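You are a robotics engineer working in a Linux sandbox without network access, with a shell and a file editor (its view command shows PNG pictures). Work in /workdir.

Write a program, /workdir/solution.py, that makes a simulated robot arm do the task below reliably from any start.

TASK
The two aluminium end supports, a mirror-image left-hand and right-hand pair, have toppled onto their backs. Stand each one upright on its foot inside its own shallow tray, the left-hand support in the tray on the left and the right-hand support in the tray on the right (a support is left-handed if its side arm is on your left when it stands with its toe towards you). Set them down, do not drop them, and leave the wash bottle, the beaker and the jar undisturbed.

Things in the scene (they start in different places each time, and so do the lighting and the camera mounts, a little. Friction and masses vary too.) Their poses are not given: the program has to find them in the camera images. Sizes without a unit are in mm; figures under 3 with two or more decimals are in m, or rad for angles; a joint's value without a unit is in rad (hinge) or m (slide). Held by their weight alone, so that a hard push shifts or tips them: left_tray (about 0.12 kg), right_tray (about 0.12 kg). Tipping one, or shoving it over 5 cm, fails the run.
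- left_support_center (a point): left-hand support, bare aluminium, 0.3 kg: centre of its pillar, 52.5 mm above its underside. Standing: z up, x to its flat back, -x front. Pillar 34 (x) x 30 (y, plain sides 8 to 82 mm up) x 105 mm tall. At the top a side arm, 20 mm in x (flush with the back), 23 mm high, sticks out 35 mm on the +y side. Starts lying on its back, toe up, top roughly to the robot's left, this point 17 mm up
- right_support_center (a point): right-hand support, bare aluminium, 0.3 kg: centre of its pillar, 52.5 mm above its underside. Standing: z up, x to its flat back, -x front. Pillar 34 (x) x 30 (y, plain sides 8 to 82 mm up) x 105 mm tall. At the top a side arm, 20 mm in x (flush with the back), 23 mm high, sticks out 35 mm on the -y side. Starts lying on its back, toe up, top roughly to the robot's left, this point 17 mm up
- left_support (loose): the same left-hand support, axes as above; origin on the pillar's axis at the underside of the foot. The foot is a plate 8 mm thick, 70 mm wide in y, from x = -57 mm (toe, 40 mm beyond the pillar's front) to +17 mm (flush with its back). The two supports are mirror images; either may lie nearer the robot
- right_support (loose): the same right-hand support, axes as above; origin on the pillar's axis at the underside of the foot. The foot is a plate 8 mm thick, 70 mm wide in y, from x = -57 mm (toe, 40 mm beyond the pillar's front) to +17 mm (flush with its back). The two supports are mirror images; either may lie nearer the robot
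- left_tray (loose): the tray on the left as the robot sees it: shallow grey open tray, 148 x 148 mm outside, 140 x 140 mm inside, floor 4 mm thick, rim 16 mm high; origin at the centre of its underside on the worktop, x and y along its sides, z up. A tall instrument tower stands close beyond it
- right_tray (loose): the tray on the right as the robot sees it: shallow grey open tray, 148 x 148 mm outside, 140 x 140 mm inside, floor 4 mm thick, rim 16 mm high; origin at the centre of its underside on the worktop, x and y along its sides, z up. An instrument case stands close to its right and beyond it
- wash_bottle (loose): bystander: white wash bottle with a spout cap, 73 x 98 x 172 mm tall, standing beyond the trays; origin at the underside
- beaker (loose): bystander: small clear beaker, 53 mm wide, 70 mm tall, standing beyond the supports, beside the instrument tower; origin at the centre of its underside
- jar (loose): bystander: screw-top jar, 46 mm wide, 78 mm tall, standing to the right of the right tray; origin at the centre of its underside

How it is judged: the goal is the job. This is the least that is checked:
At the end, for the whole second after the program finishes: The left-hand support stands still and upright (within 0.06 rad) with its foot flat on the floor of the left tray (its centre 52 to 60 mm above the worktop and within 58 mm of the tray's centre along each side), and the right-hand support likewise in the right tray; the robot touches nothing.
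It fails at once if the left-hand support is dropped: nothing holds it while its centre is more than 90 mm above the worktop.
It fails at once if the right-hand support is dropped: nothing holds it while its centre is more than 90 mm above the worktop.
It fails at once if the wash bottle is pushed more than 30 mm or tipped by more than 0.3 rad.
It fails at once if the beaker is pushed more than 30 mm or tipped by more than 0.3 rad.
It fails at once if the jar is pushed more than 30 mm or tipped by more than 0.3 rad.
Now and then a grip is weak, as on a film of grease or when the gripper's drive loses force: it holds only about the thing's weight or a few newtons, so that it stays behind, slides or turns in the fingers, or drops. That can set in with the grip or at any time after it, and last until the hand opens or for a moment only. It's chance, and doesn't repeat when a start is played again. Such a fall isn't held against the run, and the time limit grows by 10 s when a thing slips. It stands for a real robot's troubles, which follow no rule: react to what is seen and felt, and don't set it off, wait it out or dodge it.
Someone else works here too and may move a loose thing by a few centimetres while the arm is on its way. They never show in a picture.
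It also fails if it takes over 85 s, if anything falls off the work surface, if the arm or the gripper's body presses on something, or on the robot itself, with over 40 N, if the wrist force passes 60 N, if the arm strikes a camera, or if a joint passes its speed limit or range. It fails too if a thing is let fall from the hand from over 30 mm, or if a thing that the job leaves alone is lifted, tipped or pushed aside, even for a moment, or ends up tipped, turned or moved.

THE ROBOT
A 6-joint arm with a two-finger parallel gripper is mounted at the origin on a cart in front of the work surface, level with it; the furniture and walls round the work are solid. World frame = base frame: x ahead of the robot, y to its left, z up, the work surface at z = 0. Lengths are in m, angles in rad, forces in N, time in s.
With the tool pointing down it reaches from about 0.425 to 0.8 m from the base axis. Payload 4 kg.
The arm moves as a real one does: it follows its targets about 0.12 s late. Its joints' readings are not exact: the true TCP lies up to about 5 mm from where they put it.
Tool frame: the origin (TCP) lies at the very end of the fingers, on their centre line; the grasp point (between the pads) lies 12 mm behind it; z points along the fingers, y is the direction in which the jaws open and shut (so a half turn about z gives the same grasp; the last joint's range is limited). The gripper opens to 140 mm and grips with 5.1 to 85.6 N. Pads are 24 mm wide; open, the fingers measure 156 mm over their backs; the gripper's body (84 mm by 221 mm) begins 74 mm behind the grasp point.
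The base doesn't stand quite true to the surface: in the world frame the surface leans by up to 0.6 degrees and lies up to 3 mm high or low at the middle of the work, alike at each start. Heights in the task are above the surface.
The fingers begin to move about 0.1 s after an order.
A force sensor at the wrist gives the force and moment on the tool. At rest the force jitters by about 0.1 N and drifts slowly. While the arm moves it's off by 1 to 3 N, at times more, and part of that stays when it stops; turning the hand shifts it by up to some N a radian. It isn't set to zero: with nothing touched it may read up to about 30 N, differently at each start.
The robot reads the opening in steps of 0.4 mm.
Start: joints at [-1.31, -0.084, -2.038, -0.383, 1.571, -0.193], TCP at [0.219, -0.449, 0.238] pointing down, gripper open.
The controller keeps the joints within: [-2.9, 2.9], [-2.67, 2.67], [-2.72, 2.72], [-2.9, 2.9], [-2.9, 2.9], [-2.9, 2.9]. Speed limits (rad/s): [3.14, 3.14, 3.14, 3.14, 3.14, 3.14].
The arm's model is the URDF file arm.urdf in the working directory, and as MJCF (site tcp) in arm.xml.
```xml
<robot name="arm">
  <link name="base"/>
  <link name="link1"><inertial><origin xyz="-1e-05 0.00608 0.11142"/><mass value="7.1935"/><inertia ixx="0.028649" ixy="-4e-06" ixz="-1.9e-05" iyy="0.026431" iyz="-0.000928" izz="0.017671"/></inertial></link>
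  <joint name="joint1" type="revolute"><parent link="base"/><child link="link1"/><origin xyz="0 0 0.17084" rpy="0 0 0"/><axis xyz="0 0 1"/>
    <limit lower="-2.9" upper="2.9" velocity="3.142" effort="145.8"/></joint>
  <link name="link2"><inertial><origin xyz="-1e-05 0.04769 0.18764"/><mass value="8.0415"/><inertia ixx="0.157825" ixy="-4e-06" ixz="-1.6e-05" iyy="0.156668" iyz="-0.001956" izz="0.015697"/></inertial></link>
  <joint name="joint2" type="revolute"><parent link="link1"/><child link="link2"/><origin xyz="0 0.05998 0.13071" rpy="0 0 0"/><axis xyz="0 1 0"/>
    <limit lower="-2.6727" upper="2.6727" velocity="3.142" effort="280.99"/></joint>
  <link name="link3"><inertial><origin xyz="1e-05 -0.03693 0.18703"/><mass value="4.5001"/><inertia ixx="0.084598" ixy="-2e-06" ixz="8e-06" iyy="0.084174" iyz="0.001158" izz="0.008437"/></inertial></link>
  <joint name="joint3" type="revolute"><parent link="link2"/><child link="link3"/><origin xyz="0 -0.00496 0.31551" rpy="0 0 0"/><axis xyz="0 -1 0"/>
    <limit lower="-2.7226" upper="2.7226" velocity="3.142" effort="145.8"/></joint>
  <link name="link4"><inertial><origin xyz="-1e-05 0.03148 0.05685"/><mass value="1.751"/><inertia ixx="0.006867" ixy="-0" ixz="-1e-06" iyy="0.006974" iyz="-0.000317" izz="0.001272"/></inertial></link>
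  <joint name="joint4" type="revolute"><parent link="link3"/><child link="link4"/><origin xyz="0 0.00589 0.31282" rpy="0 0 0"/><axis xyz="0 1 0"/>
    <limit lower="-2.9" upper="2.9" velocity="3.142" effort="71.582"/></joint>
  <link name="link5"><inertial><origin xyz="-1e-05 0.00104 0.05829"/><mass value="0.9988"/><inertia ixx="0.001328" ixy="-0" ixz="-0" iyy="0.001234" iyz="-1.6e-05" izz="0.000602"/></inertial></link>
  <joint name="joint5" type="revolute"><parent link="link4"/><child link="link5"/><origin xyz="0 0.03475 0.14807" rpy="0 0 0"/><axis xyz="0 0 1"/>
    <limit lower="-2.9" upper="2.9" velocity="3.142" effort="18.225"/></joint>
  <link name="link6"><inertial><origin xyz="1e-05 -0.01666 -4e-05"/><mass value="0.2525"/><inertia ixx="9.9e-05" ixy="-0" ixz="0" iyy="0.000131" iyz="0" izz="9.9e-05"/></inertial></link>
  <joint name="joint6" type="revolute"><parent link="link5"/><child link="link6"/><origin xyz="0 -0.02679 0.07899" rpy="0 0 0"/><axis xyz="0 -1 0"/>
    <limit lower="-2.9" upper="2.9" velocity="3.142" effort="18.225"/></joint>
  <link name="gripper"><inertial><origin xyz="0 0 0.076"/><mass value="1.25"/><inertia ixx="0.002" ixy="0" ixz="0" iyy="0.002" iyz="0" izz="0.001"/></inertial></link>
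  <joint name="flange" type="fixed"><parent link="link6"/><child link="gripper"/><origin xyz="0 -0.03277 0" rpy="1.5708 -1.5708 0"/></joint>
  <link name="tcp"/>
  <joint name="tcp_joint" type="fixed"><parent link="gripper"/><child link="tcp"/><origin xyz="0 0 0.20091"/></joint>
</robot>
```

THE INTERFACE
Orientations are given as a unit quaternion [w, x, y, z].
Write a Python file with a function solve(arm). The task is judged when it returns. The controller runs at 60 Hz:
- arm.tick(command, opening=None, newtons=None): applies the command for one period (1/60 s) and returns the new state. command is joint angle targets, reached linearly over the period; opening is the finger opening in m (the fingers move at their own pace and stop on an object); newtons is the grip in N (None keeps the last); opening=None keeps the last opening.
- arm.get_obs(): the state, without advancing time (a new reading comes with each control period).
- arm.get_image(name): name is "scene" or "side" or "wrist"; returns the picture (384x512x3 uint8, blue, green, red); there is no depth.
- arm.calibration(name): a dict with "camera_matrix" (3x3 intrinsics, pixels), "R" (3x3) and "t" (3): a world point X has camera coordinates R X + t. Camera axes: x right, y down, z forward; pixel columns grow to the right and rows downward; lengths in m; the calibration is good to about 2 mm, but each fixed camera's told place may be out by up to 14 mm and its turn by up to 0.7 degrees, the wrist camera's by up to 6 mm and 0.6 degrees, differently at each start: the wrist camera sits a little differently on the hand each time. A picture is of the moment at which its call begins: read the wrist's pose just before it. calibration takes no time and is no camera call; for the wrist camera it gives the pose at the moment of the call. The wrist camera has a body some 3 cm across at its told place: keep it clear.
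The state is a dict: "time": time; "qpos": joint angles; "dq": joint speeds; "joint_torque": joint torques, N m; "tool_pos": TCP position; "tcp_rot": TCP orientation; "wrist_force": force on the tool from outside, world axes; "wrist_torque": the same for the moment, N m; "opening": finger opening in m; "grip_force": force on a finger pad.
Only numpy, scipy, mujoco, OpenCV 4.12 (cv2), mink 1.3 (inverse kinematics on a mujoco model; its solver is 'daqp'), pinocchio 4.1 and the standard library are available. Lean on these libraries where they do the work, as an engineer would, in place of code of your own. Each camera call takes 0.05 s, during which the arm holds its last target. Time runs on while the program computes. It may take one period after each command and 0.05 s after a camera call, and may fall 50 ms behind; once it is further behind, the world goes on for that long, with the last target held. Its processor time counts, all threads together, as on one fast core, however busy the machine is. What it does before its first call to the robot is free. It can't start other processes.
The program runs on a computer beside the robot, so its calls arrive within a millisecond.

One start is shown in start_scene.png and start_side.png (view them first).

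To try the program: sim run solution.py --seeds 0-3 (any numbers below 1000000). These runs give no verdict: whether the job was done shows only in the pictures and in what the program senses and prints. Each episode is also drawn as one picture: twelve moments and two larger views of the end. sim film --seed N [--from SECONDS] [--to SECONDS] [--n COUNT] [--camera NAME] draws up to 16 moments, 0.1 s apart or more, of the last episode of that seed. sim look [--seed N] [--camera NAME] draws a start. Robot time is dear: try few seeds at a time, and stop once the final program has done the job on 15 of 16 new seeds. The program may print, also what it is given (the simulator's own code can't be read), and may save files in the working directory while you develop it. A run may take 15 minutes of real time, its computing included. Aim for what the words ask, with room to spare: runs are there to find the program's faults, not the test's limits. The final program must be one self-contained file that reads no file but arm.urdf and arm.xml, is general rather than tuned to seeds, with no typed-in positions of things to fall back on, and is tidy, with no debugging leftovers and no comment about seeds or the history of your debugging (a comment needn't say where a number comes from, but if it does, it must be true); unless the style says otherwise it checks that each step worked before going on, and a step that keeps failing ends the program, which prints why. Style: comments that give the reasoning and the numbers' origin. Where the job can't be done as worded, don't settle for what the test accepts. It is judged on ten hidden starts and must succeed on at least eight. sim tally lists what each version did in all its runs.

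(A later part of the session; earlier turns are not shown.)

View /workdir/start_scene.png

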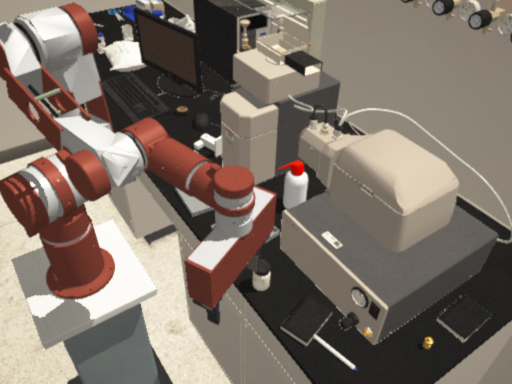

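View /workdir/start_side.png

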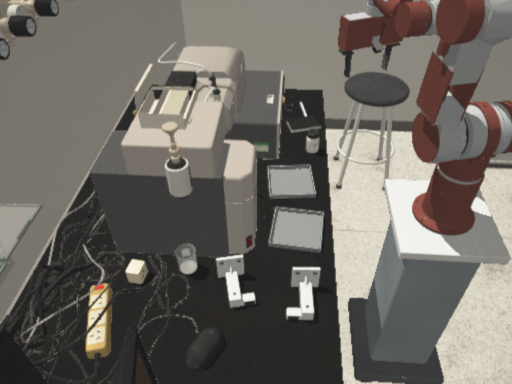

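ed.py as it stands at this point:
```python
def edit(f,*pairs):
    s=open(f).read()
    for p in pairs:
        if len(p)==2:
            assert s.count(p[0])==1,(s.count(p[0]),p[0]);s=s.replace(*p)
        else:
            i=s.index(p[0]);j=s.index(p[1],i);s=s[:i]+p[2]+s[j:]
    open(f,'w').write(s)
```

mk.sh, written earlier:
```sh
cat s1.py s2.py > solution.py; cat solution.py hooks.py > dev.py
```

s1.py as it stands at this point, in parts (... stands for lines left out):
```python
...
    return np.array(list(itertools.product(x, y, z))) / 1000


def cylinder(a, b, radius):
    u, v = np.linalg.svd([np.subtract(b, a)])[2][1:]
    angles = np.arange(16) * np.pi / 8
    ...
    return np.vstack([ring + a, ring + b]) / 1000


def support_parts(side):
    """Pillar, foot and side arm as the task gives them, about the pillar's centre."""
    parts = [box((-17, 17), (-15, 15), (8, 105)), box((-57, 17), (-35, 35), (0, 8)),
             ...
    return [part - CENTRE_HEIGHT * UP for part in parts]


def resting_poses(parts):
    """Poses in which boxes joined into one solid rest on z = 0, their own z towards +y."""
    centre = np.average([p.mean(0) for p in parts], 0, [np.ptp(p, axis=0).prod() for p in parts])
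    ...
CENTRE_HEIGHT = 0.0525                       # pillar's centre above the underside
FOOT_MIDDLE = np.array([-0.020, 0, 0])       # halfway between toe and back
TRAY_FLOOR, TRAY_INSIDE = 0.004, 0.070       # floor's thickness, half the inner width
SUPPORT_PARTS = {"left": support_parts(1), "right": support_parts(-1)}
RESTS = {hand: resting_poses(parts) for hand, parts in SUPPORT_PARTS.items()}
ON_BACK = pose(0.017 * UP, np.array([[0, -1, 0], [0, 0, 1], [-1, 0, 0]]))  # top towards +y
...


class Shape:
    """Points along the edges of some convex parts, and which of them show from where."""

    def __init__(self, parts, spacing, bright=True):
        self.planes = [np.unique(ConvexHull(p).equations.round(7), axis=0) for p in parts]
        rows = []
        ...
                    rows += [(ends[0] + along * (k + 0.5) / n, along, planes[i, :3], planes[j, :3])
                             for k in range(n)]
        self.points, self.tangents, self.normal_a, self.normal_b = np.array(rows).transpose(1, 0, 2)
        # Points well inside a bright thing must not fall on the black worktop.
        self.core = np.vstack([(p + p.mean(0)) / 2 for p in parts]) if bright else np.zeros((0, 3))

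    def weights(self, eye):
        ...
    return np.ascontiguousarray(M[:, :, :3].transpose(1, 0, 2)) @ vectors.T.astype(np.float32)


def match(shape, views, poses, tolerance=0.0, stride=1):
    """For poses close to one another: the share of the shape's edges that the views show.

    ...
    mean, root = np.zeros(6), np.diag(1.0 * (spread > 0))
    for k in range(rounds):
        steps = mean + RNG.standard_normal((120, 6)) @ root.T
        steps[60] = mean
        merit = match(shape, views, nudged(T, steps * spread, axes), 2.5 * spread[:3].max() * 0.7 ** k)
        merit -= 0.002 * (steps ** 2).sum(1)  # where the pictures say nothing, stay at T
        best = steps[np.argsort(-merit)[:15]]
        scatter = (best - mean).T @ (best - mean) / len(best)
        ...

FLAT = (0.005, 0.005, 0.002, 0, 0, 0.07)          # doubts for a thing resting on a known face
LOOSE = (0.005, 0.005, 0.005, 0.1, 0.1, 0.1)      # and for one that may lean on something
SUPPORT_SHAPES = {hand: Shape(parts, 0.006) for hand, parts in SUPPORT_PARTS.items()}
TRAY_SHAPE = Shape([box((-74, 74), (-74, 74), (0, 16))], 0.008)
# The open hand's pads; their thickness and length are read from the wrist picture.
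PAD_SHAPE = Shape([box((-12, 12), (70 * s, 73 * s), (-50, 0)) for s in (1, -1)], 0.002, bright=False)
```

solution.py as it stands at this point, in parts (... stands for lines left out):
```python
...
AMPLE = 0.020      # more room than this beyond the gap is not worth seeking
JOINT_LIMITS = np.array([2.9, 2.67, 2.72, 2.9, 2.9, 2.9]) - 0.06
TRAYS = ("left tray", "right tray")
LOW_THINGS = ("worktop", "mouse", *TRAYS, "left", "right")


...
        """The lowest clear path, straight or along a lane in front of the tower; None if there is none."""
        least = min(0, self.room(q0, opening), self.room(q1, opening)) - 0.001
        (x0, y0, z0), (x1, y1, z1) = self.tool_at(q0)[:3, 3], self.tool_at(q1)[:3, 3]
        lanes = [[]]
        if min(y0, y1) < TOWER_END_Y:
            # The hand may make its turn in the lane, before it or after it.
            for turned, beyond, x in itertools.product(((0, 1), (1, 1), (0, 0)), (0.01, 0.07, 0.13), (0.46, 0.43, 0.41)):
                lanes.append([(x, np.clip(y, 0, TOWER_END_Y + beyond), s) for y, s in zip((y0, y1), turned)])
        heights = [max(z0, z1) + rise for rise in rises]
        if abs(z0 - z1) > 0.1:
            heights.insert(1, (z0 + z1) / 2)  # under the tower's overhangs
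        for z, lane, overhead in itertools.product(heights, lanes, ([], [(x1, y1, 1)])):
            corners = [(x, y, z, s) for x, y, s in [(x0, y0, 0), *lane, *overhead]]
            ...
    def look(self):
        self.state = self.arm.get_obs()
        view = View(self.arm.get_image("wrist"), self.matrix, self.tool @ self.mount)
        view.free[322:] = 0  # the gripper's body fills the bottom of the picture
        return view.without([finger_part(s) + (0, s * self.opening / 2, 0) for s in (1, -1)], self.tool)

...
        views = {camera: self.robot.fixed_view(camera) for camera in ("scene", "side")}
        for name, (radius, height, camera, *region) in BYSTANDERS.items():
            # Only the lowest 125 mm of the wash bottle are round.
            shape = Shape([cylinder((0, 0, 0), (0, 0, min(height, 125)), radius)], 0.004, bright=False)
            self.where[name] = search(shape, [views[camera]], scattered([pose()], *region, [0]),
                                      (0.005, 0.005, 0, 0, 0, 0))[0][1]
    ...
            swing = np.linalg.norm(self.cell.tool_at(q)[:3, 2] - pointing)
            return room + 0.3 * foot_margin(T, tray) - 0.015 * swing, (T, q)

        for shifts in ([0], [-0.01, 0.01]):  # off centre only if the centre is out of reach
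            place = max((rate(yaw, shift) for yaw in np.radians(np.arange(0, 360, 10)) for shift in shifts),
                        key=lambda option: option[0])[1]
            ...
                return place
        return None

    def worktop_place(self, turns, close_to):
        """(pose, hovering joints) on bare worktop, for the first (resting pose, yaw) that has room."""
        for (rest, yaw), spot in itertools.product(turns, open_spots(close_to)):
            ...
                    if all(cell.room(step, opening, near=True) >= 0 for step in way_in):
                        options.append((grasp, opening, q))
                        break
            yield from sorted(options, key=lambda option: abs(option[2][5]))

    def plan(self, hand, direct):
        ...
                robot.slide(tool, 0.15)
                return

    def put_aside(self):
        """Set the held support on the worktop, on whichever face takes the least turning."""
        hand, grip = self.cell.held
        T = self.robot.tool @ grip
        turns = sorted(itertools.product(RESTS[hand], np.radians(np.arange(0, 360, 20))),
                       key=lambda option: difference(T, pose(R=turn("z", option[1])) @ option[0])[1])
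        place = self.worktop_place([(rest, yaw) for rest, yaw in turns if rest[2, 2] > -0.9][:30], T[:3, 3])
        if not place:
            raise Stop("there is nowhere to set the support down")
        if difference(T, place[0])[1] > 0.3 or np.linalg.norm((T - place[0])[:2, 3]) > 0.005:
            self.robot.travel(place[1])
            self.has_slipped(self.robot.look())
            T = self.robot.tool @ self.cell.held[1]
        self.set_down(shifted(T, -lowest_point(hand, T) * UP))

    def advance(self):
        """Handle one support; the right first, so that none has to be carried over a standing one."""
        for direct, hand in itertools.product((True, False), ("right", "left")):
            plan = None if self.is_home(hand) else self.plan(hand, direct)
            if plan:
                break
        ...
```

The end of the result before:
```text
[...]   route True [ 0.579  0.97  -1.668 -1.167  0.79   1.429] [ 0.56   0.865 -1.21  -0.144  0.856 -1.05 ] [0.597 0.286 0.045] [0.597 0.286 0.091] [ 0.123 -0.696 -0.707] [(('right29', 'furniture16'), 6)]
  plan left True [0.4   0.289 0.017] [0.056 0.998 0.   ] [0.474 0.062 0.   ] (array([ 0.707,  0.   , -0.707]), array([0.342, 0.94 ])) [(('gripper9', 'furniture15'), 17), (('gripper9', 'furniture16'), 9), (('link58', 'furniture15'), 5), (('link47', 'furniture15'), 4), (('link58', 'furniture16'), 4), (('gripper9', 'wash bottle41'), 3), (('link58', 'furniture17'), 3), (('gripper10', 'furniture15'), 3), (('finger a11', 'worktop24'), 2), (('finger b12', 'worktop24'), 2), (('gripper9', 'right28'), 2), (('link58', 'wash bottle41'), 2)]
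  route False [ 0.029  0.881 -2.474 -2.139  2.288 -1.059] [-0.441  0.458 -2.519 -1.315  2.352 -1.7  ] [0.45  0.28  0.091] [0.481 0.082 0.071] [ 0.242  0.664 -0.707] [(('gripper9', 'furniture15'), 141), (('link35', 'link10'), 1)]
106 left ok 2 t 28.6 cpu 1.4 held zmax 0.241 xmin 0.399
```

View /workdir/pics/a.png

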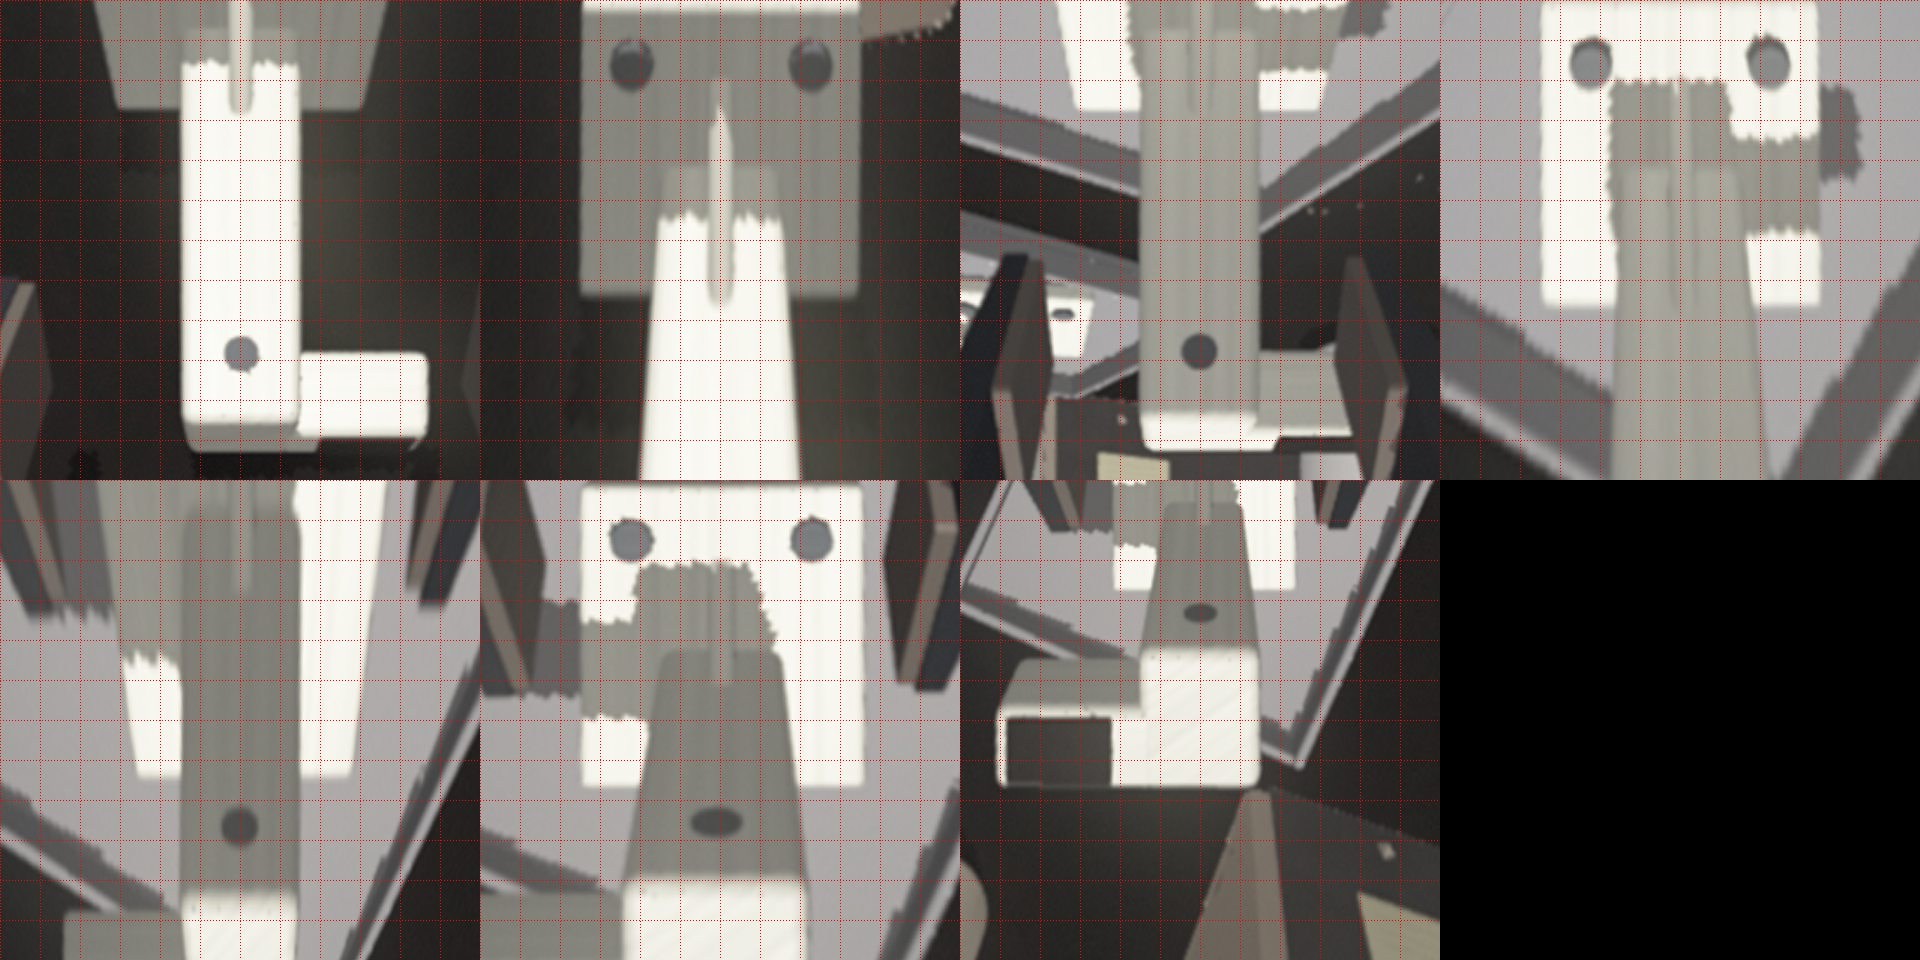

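```bash
cd /workdir; python3 - <<'E'
from ed import edit
edit('s1.py',
('''    """Points along the edges of some convex parts, and which of them show from where."""

    def __init__(self, parts, spacing, bright=True):''','        # Points well inside','''    """Points along the edges of convex parts and of flat marks on them, and which show from where."""

    def __init__(self, parts, spacing, marks=(), bright=()):
        self.planes = [np.unique(ConvexHull(p).equations.round(7), axis=0) for p in parts]
        # An edge is its two ends and its two faces' normals; opposite normals make a mark always count.
        edges = [(a, b, UP, -UP) for mark in marks for a, b in zip(mark, np.roll(mark, 1, axis=0))]
        for part, planes in zip(parts, self.planes):
            on_face = np.abs(part @ planes[:, :3].T + planes[:, 3]) < 1e-5
            for i, j in itertools.combinations(range(len(planes)), 2):
                ends = part[on_face[:, i] & on_face[:, j]]
                if len(ends) == 2:
                    edges.append((*ends, planes[i, :3], planes[j, :3]))
        rows = []
        for a, b, *normals in edges:
            n = max(1, round(np.linalg.norm(b - a) / spacing))
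            rows += [(a + (b - a) * (k + 0.5) / n, b - a, *normals) for k in range(n)]
        self.points, self.tangents, self.normal_a, self.normal_b = np.array(rows).transpose(1, 0, 2)
'''),
("inside a bright thing","inside the bright parts"),
("np.vstack([(p + p.mean(0)) / 2 for p in parts]) if bright else np.zeros((0, 3))","np.array([(p + p.mean(0)) / 2 for p in bright]).reshape(-1, 3)"),
('def cylinder','def support_parts','''def circle(centre, axis, radius, n=16):
    u, v = np.linalg.svd([axis])[2][1:]
    angles = np.arange(n) * 2 * np.pi / n
    return (centre + radius * (np.outer(np.cos(angles), u) + np.outer(np.sin(angles), v))) / 1000


def cylinder(a, b, radius):
    return np.vstack([circle(end, np.subtract(b, a), radius) for end in (a, b)])


'''),
('def resting_poses','''def support_marks(side):
    """The three holes and the black pad on the side arm, measured in wrist pictures."""
    marks = [circle((-45, 22.5, 8), UP, 5.5, 8), circle((-45, -22.5, 8), UP, 5.5, 8),
             circle((-17, 0, 87.5), (1, 0, 0), 4.5, 8), box((-1, 16), (22 * side, 48 * side), (105,))[[0, 1, 3, 2]]]
    return [mark - CENTRE_HEIGHT * UP for mark in marks]


def resting_poses'''),
('SUPPORT_PARTS = {"left": support_parts(1), "right": support_parts(-1)}','ARM_SIDE = {"left": 1, "right": -1}          # sign of y on which the side arm sticks out\nSUPPORT_PARTS = {hand: support_parts(side) for hand, side in ARM_SIDE.items()}'),
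('SUPPORT_SHAPES = ','# The open hand','''SUPPORT_SHAPES = {hand: Shape(parts, 0.006, support_marks(ARM_SIDE[hand]), bright=parts[:2])
                  for hand, parts in SUPPORT_PARTS.items()}
TRAY_OUTSIDE = [box((-74, 74), (-74, 74), (0, 16))]
TRAY_SHAPE = Shape(TRAY_OUTSIDE, 0.008, bright=TRAY_OUTSIDE)
'''),
(', bright=False)',')'),
('poses, tolerance=0.0,','poses, tolerance=0.0015,'),
('2.5 * spread[:3].max() * 0.7 ** k)','tolerance)'),
('        steps[60] = mean\n','        steps[60] = mean\n        tolerance = max(0.0015, 2.5 * spread[:3].max() * 0.7 ** k)\n'),
)
edit('s2.py',
(', 0.004, bright=False)',', 0.004)'),
('("worktop", "mouse", *TRAYS','("worktop", "mouse", "beaker", *TRAYS'),
("        lanes = [[]]\n","        lanes = [[], [(x0, y0, 1)]]\n"),
("heights.insert(1, (z0 + z1) / 2)  #","heights[1:1] = (z0 + z1) / 2, min(z0, z1)  #"),
("view.free[322:] = 0","view.free[330:] = 0"),
('''        for shifts in ([0], [-0.01, 0.01]):''','    def worktop_place','''        return max((rate(yaw, shift) for yaw in np.radians(np.arange(0, 360, 10)) for shift in (0, -0.008, 0.008)),
                   key=lambda option: option[0])[1]

'''),
("            yield from sorted(options, key=lambda option: abs(option[2][5]))","""            # The camera (tool +x) goes on the foot's side if it can: the foot shows a slip best.
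            yield from sorted(options, key=lambda option: option[0][2, 0])"""),
('    def put_aside','    def advance','''    def put_aside(self):
        """Set the held support down nearby, on whichever face takes the least turning."""
        hand, grip = self.cell.held
        T = self.robot.tool @ grip

        def turning(option):
            return difference(T, pose(R=turn("z", option[1])) @ option[0])[1]

        rests = [rest for rest in RESTS[hand] if rest[2, 2] > -0.9]  # not on its head
        turns = sorted(itertools.product(rests, np.radians(np.arange(0, 360, 20))), key=turning)
        place = self.worktop_place(turns[:12], T[:3, 3])
        # Straight down if it is as good as there already, or if there is nowhere better.
        if place and (difference(T, place[0])[1] > 0.3 or np.linalg.norm((T - place[0])[:2, 3]) > 0.005):
            if lowest_point(hand, T) > HOVER + 0.005 or T[1, 3] < TOWER_END_Y:
                self.robot.travel(place[1])
                T = self.robot.tool @ grip
        self.set_down(shifted(T, -lowest_point(hand, T) * UP))

'''))
E
sh mk.sh; export OPENBLAS_NUM_THREADS=1; python3 t2.py 0 40 > o1 & python3 t2.py 40 80 > o2 &  python3 t2.py 80 120 >o3; wait; cat o1 o2 o3| awk '/FAIL/ || $11>0.145 || $8>1.5'; unset OPENBLAS_NUM_THREADS; sim run dev.py --seeds 10-15
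```

```text
73 left ok 2 t 30.5 cpu 1.6 held zmax 0.136 xmin 0.405 
seed 10: ran (75.04 s, 9.53 s of it while the program computed)
  peaks (forces smoothed over 0.04 s; joint_speed as a share of its limit): {'wrist_N': 5.86, 'joint_speed': 0.64}
  printed:
    0.0 correct_mount (0.72, array([ 0.0852, -0.0025, -0.1821]), None)
    0.0 find_bystanders (0.86, [array([ 0.664 , -0.0993]), array([0.7408, 0.2765]), array([ 0.4017, -0.3209])])
    4.4 survey [0.75, 0.64, 0.79, 0.82, 0.79, 0.79, 0.79, 0.72]0.82
          left [439. 290.  12.] up[-1.   -0.01 -0.  ] yaw-262
          right [578. 277.  14.] up[-1.   -0.01 -0.01] yaw-238
          left tray [464.  90.  -3.] up[0. 0. 1.] yaw1
          right tray [ 456. -115.   -1.] up[0. 0. 1.] yaw-5 margins [-91, -318]
    4.4 plan (('right', True), (array([ 0.7071,  0.    , -0.7071]), 0.09, '[ 463. -133.   55.] up[0. 0. 1.] yaw-70', array([-0.1424,  1.0558, -2.3766, -2.3025,  0.8977, -2.2188])))
    7.2 sight_support ('right', 0.71, 2, '[579. 276.  15.] up[-1. -0.  0.] yaw-238')
    9.1 sight_support ('right', 0.74, 1, '[578. 276.  14.] up[-1. -0.  0.] yaw-238')
    Setback at 10.5 s: the support slipped out of the fingers.
    16.7 survey [0.74, 0.68, 0.79, 0.82, 0.81, 0.78, 0.79, 0.66]0.82
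          left [438. 290.  12.] up[-1.   -0.01  0.  ] yaw-262
          right [579. 278.  14.] up[-1.   -0.02 -0.01] yaw-238
          left tray [465.  90.  -3.] up[0. 0. 1.] yaw1
          right tray [ 456. -115.   -2.] up[0. 0. 1.] yaw-5 margins [-90, -319]
    16.7 plan (('right', True), (array([ 0.7071,  0.    , -0.7071]), 0.09, '[ 451. -135.   55.] up[0. 0. 1.] yaw-80', array([-0.1186,  0.8955, -2.4182, -2.0242,  0.8272, -1.9742])))
    23.4 sight_support ('right', 0.72, 3, '[580. 278.  15.] up[-1. -0.  0.] yaw-238')
    25.3 sight_support ('right', 0.74, 2, '[579. 276.  14.] up[-1. -0.  0.] yaw-238')
    26.7 has_slipped (0.75, False, 60, 0.029652)
    29.2 has_slipped (0.73, False, 60, 0.029652)
    32.5 has_slipped (0.59, False, 60, 0.029652)
    32.5 sight_tray (0.85, 1)
    35.1 slide ('touch, short by mm', array([ 0.6, -0.8, 10.9]))
    36.5 sight_support ('right', 0.65, 2, '[ 451. -136.   55.] up[0. 0. 1.] yaw-80')
    36.5 plan (('left', True), (array([ 0.7071,  0.    , -0.7071]), 0.09, '[480.  77.  53.] up[0. 0. 1.] yaw-40', array([ 0.2753,  1.132 , -2.3484, -2.422 ,  0.9463, -2.3368])))
    40.2 sight_support ('left', 0.72, 2, '[439. 290.  14.] up[-1. -0.  0.] yaw-262')
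    42.2 sight_support ('left', 0.74, 2, '[439. 289.  13.] up[-1. -0.  0.] yaw-262')
    Setback at 43.5 s: the support slipped out of the fingers.
    50.1 survey [0.74, 0.68, 0.8, 0.81, 0.81, 0.8, 0.78, 0.53]0.81
          left [437. 300.  12.] up[-1.   -0.01 -0.  ] yaw-262
          right [ 451. -132.   54.] up[0.01 0.02 1.  ] yaw-80
          left tray [465.  90.  -3.] up[0. 0. 1.] yaw1
          right tray [ 456. -115.   -2.] up[0. 0. 1.] yaw-5 margins [-101, 19]
    50.1 plan (('left', True), (array([ 0.7071,  0.    , -0.7071]), 0.09, '[480.  77.  53.] up[0. 0. 1.] yaw-40', array([ 0.2753,  1.1317, -2.349 , -2.4223,  0.9464, -2.3369])))
    56.8 sight_support ('left', 0.71, 2, '[438. 300.  14.] up[-1. -0.  0.] yaw-262')
    58.7 sight_support ('left', 0.74, 1, '[437. 300.  13.] up[-1.  0.  0.] yaw-262')
    60.1 has_slipped (0.75, False, 60, 0.029652)
    63.5 has_slipped (0.68, False, 60, 0.029652)
    65.1 has_slipped (0.57, False, 60, 0.029652)
    65.1 sight_tray (0.83, 2)
    67.7 slide ('touch, short by mm', array([ 0.6, -0.4, 11.8]))
    69.0 sight_support ('left', 0.63, 2, '[480.  77.  55.] up[0. 0. 1.] yaw-40')
    73.2 survey [0.62, 0.69, 0.8, 0.83, 0.82, 0.81, 0.37, 0.75]0.83
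          left [477.  78.  52.] up[0.01 0.01 1.  ] yaw-41
          right [ 451. -133.   53.] up[0.01 0.01 1.  ] yaw-80
          left tray [465.  90.  -3.] up[0. 0. 1.] yaw1
          right tray [ 456. -115.   -2.] up[0. 0. 1.] yaw-5 margins [17, 19]
    Both supports were seen standing in their trays.
    d/r_29030.pkl
seed 11: ran (70.7 s, 6.48 s of it while the program computed)
  peaks (forces smoothed over 0.04 s; joint_speed as a share of its limit): {'wrist_N': 6.85, 'joint_speed': 0.64}
  printed:
    0.0 correct_mount (0.67, array([ 0.0861, -0.0094, -0.181 ]), None)
    0.0 find_bystanders (0.87, [array([ 0.6388, -0.0974]), array([0.749 , 0.2585]), array([ 0.3846, -0.3482])])
    4.4 survey [0.8, 0.63, 0.73, 0.85, 0.66, 0.73, 0.72, 0.62]0.85
          left [412. 308.  11.] up[-1.   -0.01 -0.01] yaw-266
          right [586. 341.  13.] up[-1.   -0.02 -0.01] yaw-262
          left tray [449.  68.  -2.] up[0. 0. 1.] yaw2
          right tray [ 436. -146.    0.] up[0. 0. 1.] yaw2 margins [-129, -371]
    4.4 plan (('right', True), (array([ 0.9397,  0.    , -0.342 ]), 0.09, '[ 428. -166.   57.] up[0. 0. 1.] yaw-90', array([-0.0468,  1.1292, -2.2926, -1.9787,  0.3521,  1.4348])))
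    7.4 sight_support ('right', 0.66, 4, '[587. 343.  15.] up[-1.  0.  0.] yaw-263')
    9.3 sight_support ('right', 0.59, 2, '[586. 342.  14.] up[-1. -0.  0.] yaw-262')
    10.6 has_slipped (0.63, False, 60, 0.029652)
    15.9 has_slipped (0.67, False, 60, 0.029652)
    Setback at 15.9 s: the right tray is not as expected.
    22.9 slide ('touch, short by mm', array([1.5, 0.9, 8.6]))
    29.4 survey [0.8, 0.68, 0.73, 0.86, 0.86, 0.73, 0.73, 0.62]0.86
          left [412. 308.  11.] up[-1.   -0.01 -0.02] yaw-266
          right [508. 338.  46.] up[ 0.02 -0.    1.  ] yaw-62
          left tray [450.  68.  -2.] up[0. 0. 1.] yaw2
          right tray [ 436. -146.    0.] up[0. 0. 1.] yaw2 margins [-129, -476]
    29.4 plan (('right', True), (array([ 0.7071,  0.    , -0.7071]), 0.09, '[ 439. -165.   57.] up[0. 0. 1.] yaw-80', array([-0.1989,  0.9665, -2.4224, -2.168 ,  0.8522, -2.0768])))
    36.0 sight_support ('right', 0.71, 8, '[512. 340.  52.] up[-0. -0.  1.] yaw-61')
    36.8 sight_support ('right', 0.67, 1, '[513. 340.  51.] up[0. 0. 1.] yaw-60')
    38.8 sight_support ('right', 0.78, 2, '[513. 339.  50.] up[0. 0. 1.] yaw-60')
    40.1 has_slipped (0.79, False, 60, 0.029652)
    41.3 has_slipped (0.81, False, 60, 0.029652)
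    44.5 has_slipped (0.75, False, 60, 0.029652)
    44.5 sight_tray (0.86, 2)
    47.3 slide ('touch, short by mm', array([ 0.3, -0.7,  9.5]))
    48.7 sight_support ('right', 0.68, 3, '[ 440. -167.   55.] up[0. 0. 1.] yaw-80')
    48.7 plan (('left', True), (array([ 0.7071,  0.    , -0.7071]), 0.09, '[463.  53.  54.] up[0. 0. 1.] yaw-50', array([ 0.2672,  1.0342, -2.4235, -2.2826,  0.8731, -2.1473])))
    52.6 sight_support ('left', 0.72, 6, '[414. 313.  13.] up[-1.  0.  0.] yaw-266')
    54.5 sight_support ('left', 0.8, 2, '[414. 312.  11.] up[-1. -0.  0.] yaw-266')
    55.8 has_slipped (0.82, False, 60, 0.029652)
    59.2 has_slipped (0.78, False, 60, 0.029652)
    60.9 has_slipped (0.71, False, 60, 0.029652)
    60.9 sight_tray (0.79, 4)
    63.5 slide ('touch, short by mm', array([ 0.8, -0.5, 11.5]))
    64.9 sight_support ('left', 0.69, 3, '[464.  52.  55.] up[0. 0. 1.] yaw-51')
    68.9 survey [0.69, 0.6, 0.73, 0.84, 0.83, 0.71, 0.72, 0.28]0.84
          left [460.  51.  52.] up[0.02 0.   1.  ] yaw-51
          right [ 441. -165.   61.] up[0.03 0.   1.  ] yaw-80
          left tray [449.  68.  -4.] up[0. 0. 1.] yaw2
          right tray [ 436. -146.    0.] up[0. 0. 1.] yaw2 margins [17, 27]
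    Both supports were seen standing in their trays.
    d/r_66122.pkl
seed 12: ran (42.45 s, 1.62 s of it while the program computed)
  peaks (forces smoothed over 0.04 s; joint_speed as a share of its limit): {'wrist_N': 5.64, 'joint_speed': 0.64}
  printed:
    0.0 correct_mount (0.73, array([ 0.0797, -0.0061, -0.1753]), None)
    0.0 find_bystanders (0.86, [array([ 0.6387, -0.1134]), array([0.7311, 0.2747]), array([ 0.4062, -0.3346])])
    4.4 survey [0.79, 0.73, 0.86, 0.89, 0.89, 0.86, 0.86, 0.86]0.89
          left [424. 320.  12.] up[-1.   -0.01  0.  ] yaw-257
          right [605. 334.  14.] up[-1.   -0.02  0.  ] yaw-253
          left tray [461.  95.  -3.] up[0. 0. 1.] yaw5
          right tray [ 452. -145.   -2.] up[0. 0. 1.] yaw-5 margins [-118, -391]
    4.4 plan (('right', True), (array([ 0.7071,  0.    , -0.7071]), 0.09, '[ 448. -165.   55.] up[0. 0. 1.] yaw-80', array([-0.1939,  0.9623, -2.3966, -2.1338,  0.8504, -2.0705])))
    7.3 sight_support ('right', 0.72, 3, '[605. 334.  16.] up[-1.  0.  0.] yaw-253')
    9.2 sight_support ('right', 0.78, 3, '[605. 332.  14.] up[-1.  0.  0.] yaw-253')
    10.5 has_slipped (0.77, False, 60, 0.029652)
    13.3 has_slipped (0.76, False, 60, 0.029652)
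    16.8 has_slipped (0.79, False, 60, 0.029652)
    16.8 sight_tray (0.89, 2)
    19.4 slide ('touch, short by mm', array([ 0.5, -0.7, 11.7]))
    20.7 sight_support ('right', 0.71, 4, '[ 448. -168.   55.] up[0. 0. 1.] yaw-81')
    20.7 plan (('left', True), (array([ 0.7071,  0.    , -0.7071]), 0.09, '[466.  80.  53.] up[0. 0. 1.] yaw-50', array([ 0.3313,  0.9727, -2.4064, -2.1527,  0.8499, -2.0685])))
    24.6 sight_support ('left', 0.7, 2, '[426. 320.  13.] up[-1.  0.  0.] yaw-257')
    26.5 sight_support ('left', 0.76, 2, '[425. 318.  12.] up[-1. -0.  0.] yaw-258')
    27.9 has_slipped (0.84, False, 38, 0.030005)
    31.1 has_slipped (0.8, False, 38, 0.030005)
    32.7 has_slipped (0.75, False, 38, 0.030005)
    32.7 sight_tray (0.91, 3)
    35.3 slide ('touch, short by mm', array([ 0.4, -0.1, 10.5]))
    36.7 sight_support ('left', 0.74, 3, '[467.  79.  55.] up[0. 0. 1.] yaw-51')
    40.7 survey [0.65, 0.7, 0.88, 0.89, 0.88, 0.87, 0.88, 0.88]0.89
          left [463.  81.  53.] up[0.01 0.01 1.  ] yaw-51
          right [ 446. -165.   52.] up[0.01 0.01 1.  ] yaw-80
          left tray [461.  95.  -3.] up[0. 0. 1.] yaw5
          right tray [ 452. -145.   -2.] up[0. 0. 1.] yaw-5 margins [11, 18]
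    Both supports were seen standing in their trays.
    d/r_36149.pkl
seed 13: ran (49.54 s, 4.97 s of it while the program computed)
  peaks (forces smoothed over 0.04 s; joint_speed as a share of its limit): {'wrist_N': 5.52, 'joint_speed': 0.64}; upsets: ['left_support was moved 32 mm at 3.7 s']
  printed:
    0.0 correct_mount (0.66, array([ 0.0816, -0.0104, -0.1765]), None)
    0.0 find_bystanders (0.86, [array([ 0.649 , -0.1004]), array([0.7266, 0.2512]), array([ 0.3856, -0.3225])])
    Setback at 4.4 s: the left-hand support was not found.
    8.3 survey [0.75, 0.68, 0.88, 0.79, 0.78, 0.8, 0.77, 0.74]0.88
          left [417. 287.  10.] up[-1.   -0.02 -0.01] yaw-265
          right [584. 286.  12.] up[-1.   -0.01 -0.  ] yaw-234
          left tray [454.  72.  -4.] up[0. 0. 1.] yaw-0
          right tray [ 432. -126.   -1.] up[0. 0. 1.] yaw3 margins [-103, -316]
    8.3 plan (('right', True), (array([ 0.7071,  0.    , -0.7071]), 0.09, '[ 436. -146.   55.] up[0. 0. 1.] yaw-80', array([-0.1526,  0.9409, -2.4508, -2.1318,  0.8371, -2.0182])))
    14.6 sight_support ('right', 0.68, 4, '[584. 287.  15.] up[-1.  0.  0.] yaw-234')
    16.5 sight_support ('right', 0.77, 1, '[584. 287.  14.] up[-1.  0.  0.] yaw-234')
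    17.9 has_slipped (0.75, False, 60, 0.029652)
    20.3 has_slipped (0.76, False, 60, 0.029652)
    23.7 has_slipped (0.67, False, 60, 0.029652)
    23.7 sight_tray (0.92, 2)
    26.4 slide ('touch, short by mm', array([ 0.5, -0.8,  9.7]))
    27.8 sight_support ('right', 0.65, 2, '[ 436. -147.   55.] up[0. 0. 1.] yaw-81')
    27.8 plan (('left', True), (array([ 0.7071,  0.    , -0.7071]), 0.09, '[459.  57.  52.] up[0. 0. 1.] yaw-50', array([ 0.2803,  1.0366, -2.4292, -2.2805,  0.8681, -2.1315])))
    31.6 sight_support ('left', 0.7, 4, '[417. 288.  13.] up[-1.  0.  0.] yaw-266')
    33.5 sight_support ('left', 0.79, 1, '[416. 288.  12.] up[-1. -0.  0.] yaw-265')
    34.9 has_slipped (0.8, False, 60, 0.029652)
    38.2 has_slipped (0.76, False, 60, 0.029652)
    39.8 has_slipped (0.67, False, 60, 0.029652)
    39.8 sight_tray (0.83, 2)
    42.3 slide ('touch, short by mm', array([ 0.7, -0.3, 12.1]))
    43.7 sight_support ('left', 0.67, 3, '[460.  57.  55.] up[0. 0. 1.] yaw-51')
    47.8 survey [0.65, 0.66, 0.88, 0.8, 0.52, 0.8, 0.51, 0.78]0.88
          left [458.  56.  53.] up[0.02 0.01 1.  ] yaw-50
          right [ 437. -147.   54.] up[0.02 0.01 1.  ] yaw-81
          left tray [454.  72.  -4.] up[0. 0. 1.] yaw-0
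          right tray [ 432. -126.   -1.] up[0. 0. 1.] yaw3 margins [12, 28]
    Both supports were seen standing in their trays.
    d/r_22505.pkl
seed 14: ran (60.48 s, 6.09 s of it while the program computed)
  peaks (forces smoothed over 0.04 s; joint_speed as a share of its limit): {'wrist_N': 7.2, 'joint_speed': 0.64}
  printed:
    0.0 correct_mount (0.65, array([ 0.0835, -0.0083, -0.1783]), None)
    0.0 find_bystanders (0.87, [array([ 0.647 , -0.0801]), array([0.737 , 0.2551]), array([ 0.4093, -0.3206])])
    4.4 survey [0.75, 0.63, 0.82, 0.79, 0.78, 0.8, 0.79, 0.33]0.82
          left [433. 330.  12.] up[-1.   -0.01  0.  ] yaw-255
          right [589. 281.  14.] up[-1.   -0.01 -0.01] yaw-241
          left tray [432.  64.  -4.] up[0. 0. 1.] yaw4
          right tray [ 451. -137.   -2.] up[0. 0. 1.] yaw3 margins [-157, -317]
    4.4 plan (('right', True), (array([ 0.9397,  0.    , -0.342 ]), 0.09, '[ 463. -157.   54.] up[0. 0. 1.] yaw-80', array([-0.0349,  1.4196, -2.0177, -2.3856,  0.4049,  1.0147])))
    7.8 sight_support ('right', 0.68, 4, '[590. 278.  14.] up[-1.  0.  0.] yaw-242')
    9.8 sight_support ('right', 0.54, 1, '[590. 278.  14.] up[-1.  0.  0.] yaw-242')
    11.1 has_slipped (0.64, False, 60, 0.029652)
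    16.0 has_slipped (0.67, False, 60, 0.029652)
    16.0 sight_tray (0.5, 1)
    18.8 slide ('touch, short by mm', array([-0.1, -0.3, 10.3]))
    20.1 sight_support ('right', 0.61, 1, '[ 463. -157.   55.] up[0. 0. 1.] yaw-80')
    20.1 plan (('left', True), (array([ 0.7071,  0.    , -0.7071]), 0.09, '[431.  45.  53.] up[0. 0. 1.] yaw-70', array([ 0.3088,  0.6362, -2.4963, -1.6019,  0.7862, -1.6278])))
    22.7 sight_support ('left', 0.67, 2, '[434. 330.  12.] up[-1.  0.  0.] yaw-255')
    24.6 sight_support ('left', 0.74, 1, '[434. 330.  11.] up[-1.  0.  0.] yaw-255')
    26.0 has_slipped (0.77, False, 60, 0.029652)
    The left-hand support moved 5 mm and 0.01 rad in the fingers.
    28.9 has_slipped (0.71, True, 60, 0.029652)
    Setback at 28.9 s: the grip did not hold in the turn.
    32.5 slide ('touch, short by mm', array([1.2, 0.5, 6.6]))
    38.7 survey [0.65, 0.66, 0.82, 0.79, 0.62, 0.8, 0.78, 0.8]0.82
          left [436. 320.  48.] up[0.01 0.02 1.  ] yaw-71
          right [ 463. -154.   54.] up[0.02 0.02 1.  ] yaw-80
          left tray [432.  64.  -3.] up[0. 0. 1.] yaw5
          right tray [ 452. -137.   -2.] up[0. 0. 1.] yaw2 margins [-249, 21]
    38.7 plan (('left', True), (array([ 0.7071,  0.    , -0.7071]), 0.09, '[431.  45.  53.] up[0. 0. 1.] yaw-70', array([ 0.3085,  0.6356, -2.4963, -1.6016,  0.7862, -1.6282])))
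    45.2 sight_support ('left', 0.71, 4, '[438. 320.  51.] up[0. 0. 1.] yaw-71')
    47.1 sight_support ('left', 0.72, 3, '[439. 318.  49.] up[0. 0. 1.] yaw-70')
    48.5 has_slipped (0.66, False, 60, 0.029652)
    49.3 has_slipped (0.66, False, 60, 0.029652)
    51.1 has_slipped (0.69, False, 60, 0.029652)
    51.1 sight_tray (0.79, 3)
    53.6 slide ('touch, short by mm', array([ 1. , -0.5, 12.4]))
    55.0 sight_support ('left', 0.65, 3, '[433.  43.  55.] up[0. 0. 1.] yaw-70')
    58.6 survey [0.58, 0.65, 0.82, 0.8, 0.63, 0.8, 0.8, 0.31]0.82
          left [430.  46.  51.] up[0.01 0.01 1.  ] yaw-68
          right [ 462. -155.   52.] up[0.01 0.02 1.  ] yaw-80
          left tray [433.  64.  -4.] up[0. 0. 1.] yaw4
          right tray [ 451. -137.   -2.] up[0. 0. 1.] yaw2 margins [17, 22]
    Both supports were seen standing in their trays.
    d/r_54725.pkl
seed 15: ran (43.11 s, 1.68 s of it while the program computed)
  peaks (forces smoothed over 0.04 s; joint_speed as a share of its limit): {'wrist_N': 6.49, 'joint_speed': 0.64}
  printed:
    0.0 correct_mount (0.72, array([ 0.0804, -0.0014, -0.1754]), None)
    0.0 find_bystanders (0.86, [array([ 0.6479, -0.1048]), array([0.7295, 0.2663]), array([ 0.4143, -0.3088])])
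    4.4 survey [0.67, 0.76, 0.77, 0.86, 0.77, 0.76, 0.77, 0.77]0.86
          left [586. 289.  14.] up[-1.    0.   -0.01] yaw-261
          right [398. 291.  13.] up[-1.    0.02 -0.  ] yaw-255
          left tray [441.  74.  -3.] up[0. 0. 1.] yaw-6
          right tray [ 447. -134.   -1.] up[0. 0. 1.] yaw4 margins [-125, -321]
    4.4 plan (('right', True), (array([ 0.7071,  0.    , -0.7071]), 0.09, '[ 450. -154.   55.] up[0. 0. 1.] yaw-80', array([-0.1657,  0.9339, -2.4027, -2.0879,  0.8412, -2.035 ])))
    7.4 sight_support ('right', 0.71, 5, '[402. 292.  12.] up[-1. -0.  0.] yaw-255')
    9.4 sight_support ('right', 0.8, 2, '[402. 291.  11.] up[-1. -0.  0.] yaw-255')
    10.7 has_slipped (0.8, False, 60, 0.029652)
    13.6 has_slipped (0.8, False, 60, 0.029652)
    16.0 has_slipped (0.8, False, 60, 0.029652)
    16.0 sight_tray (0.77, 3)
    18.7 slide ('touch, short by mm', array([ 0.5, -0.7, 11.2]))
    20.0 sight_support ('right', 0.69, 3, '[ 451. -156.   56.] up[0. 0. 1.] yaw-81')
    20.0 plan (('left', True), (array([ 0.7071,  0.    , -0.7071]), 0.09, '[443.  56.  53.] up[0. 0. 1.] yaw-60', array([ 0.3156,  0.8306, -2.485 , -1.9484,  0.8067, -1.8608])))
    23.7 sight_support ('left', 0.68, 4, '[589. 289.  14.] up[-1.  0.  0.] yaw-261')
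    25.7 sight_support ('left', 0.81, 2, '[589. 287.  13.] up[-1. -0.  0.] yaw-261')
    27.0 has_slipped (0.81, False, 60, 0.029652)
    30.2 has_slipped (0.78, False, 60, 0.029652)
    32.4 has_slipped (0.72, False, 60, 0.029652)
    32.4 sight_tray (0.77, 5)
    33.4 has_slipped (0.71, False, 60, 0.029652)
    33.4 sight_tray (0.84, 2)
    35.9 slide ('touch, short by mm', array([ 0.7, -0.4, 12. ]))
    37.3 sight_support ('left', 0.73, 2, '[460.  56.  55.] up[0. 0. 1.] yaw-51')
    41.4 survey [0.66, 0.65, 0.84, 0.75, 0.84, 0.74, 0.75, 0.33]0.84
          left [453.  59.  51.] up[0.01 0.   1.  ] yaw-51
          right [ 447. -151.   53.] up[0.01 0.   1.  ] yaw-80
          left tray [442.  74.  -4.] up[0. 0. 1.] yaw-6
          right tray [ 447. -134.   -1.] up[0. 0. 1.] yaw4 margins [18, 27]
    Both supports were seen standing in their trays.
    d/r_18474.pkl
seed 10 drawn, picture: /workdir/pics/film_13_10.png
seed 11 drawn, picture: /workdir/pics/film_13_11.png
seed 12 drawn, picture: /workdir/pics/film_13_12.png
seed 13 drawn, picture: /workdir/pics/film_13_13.png
seed 14 drawn, picture: /workdir/pics/film_13_14.png
seed 15 drawn, picture: /workdir/pics/film_13_15.png
6 run
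```

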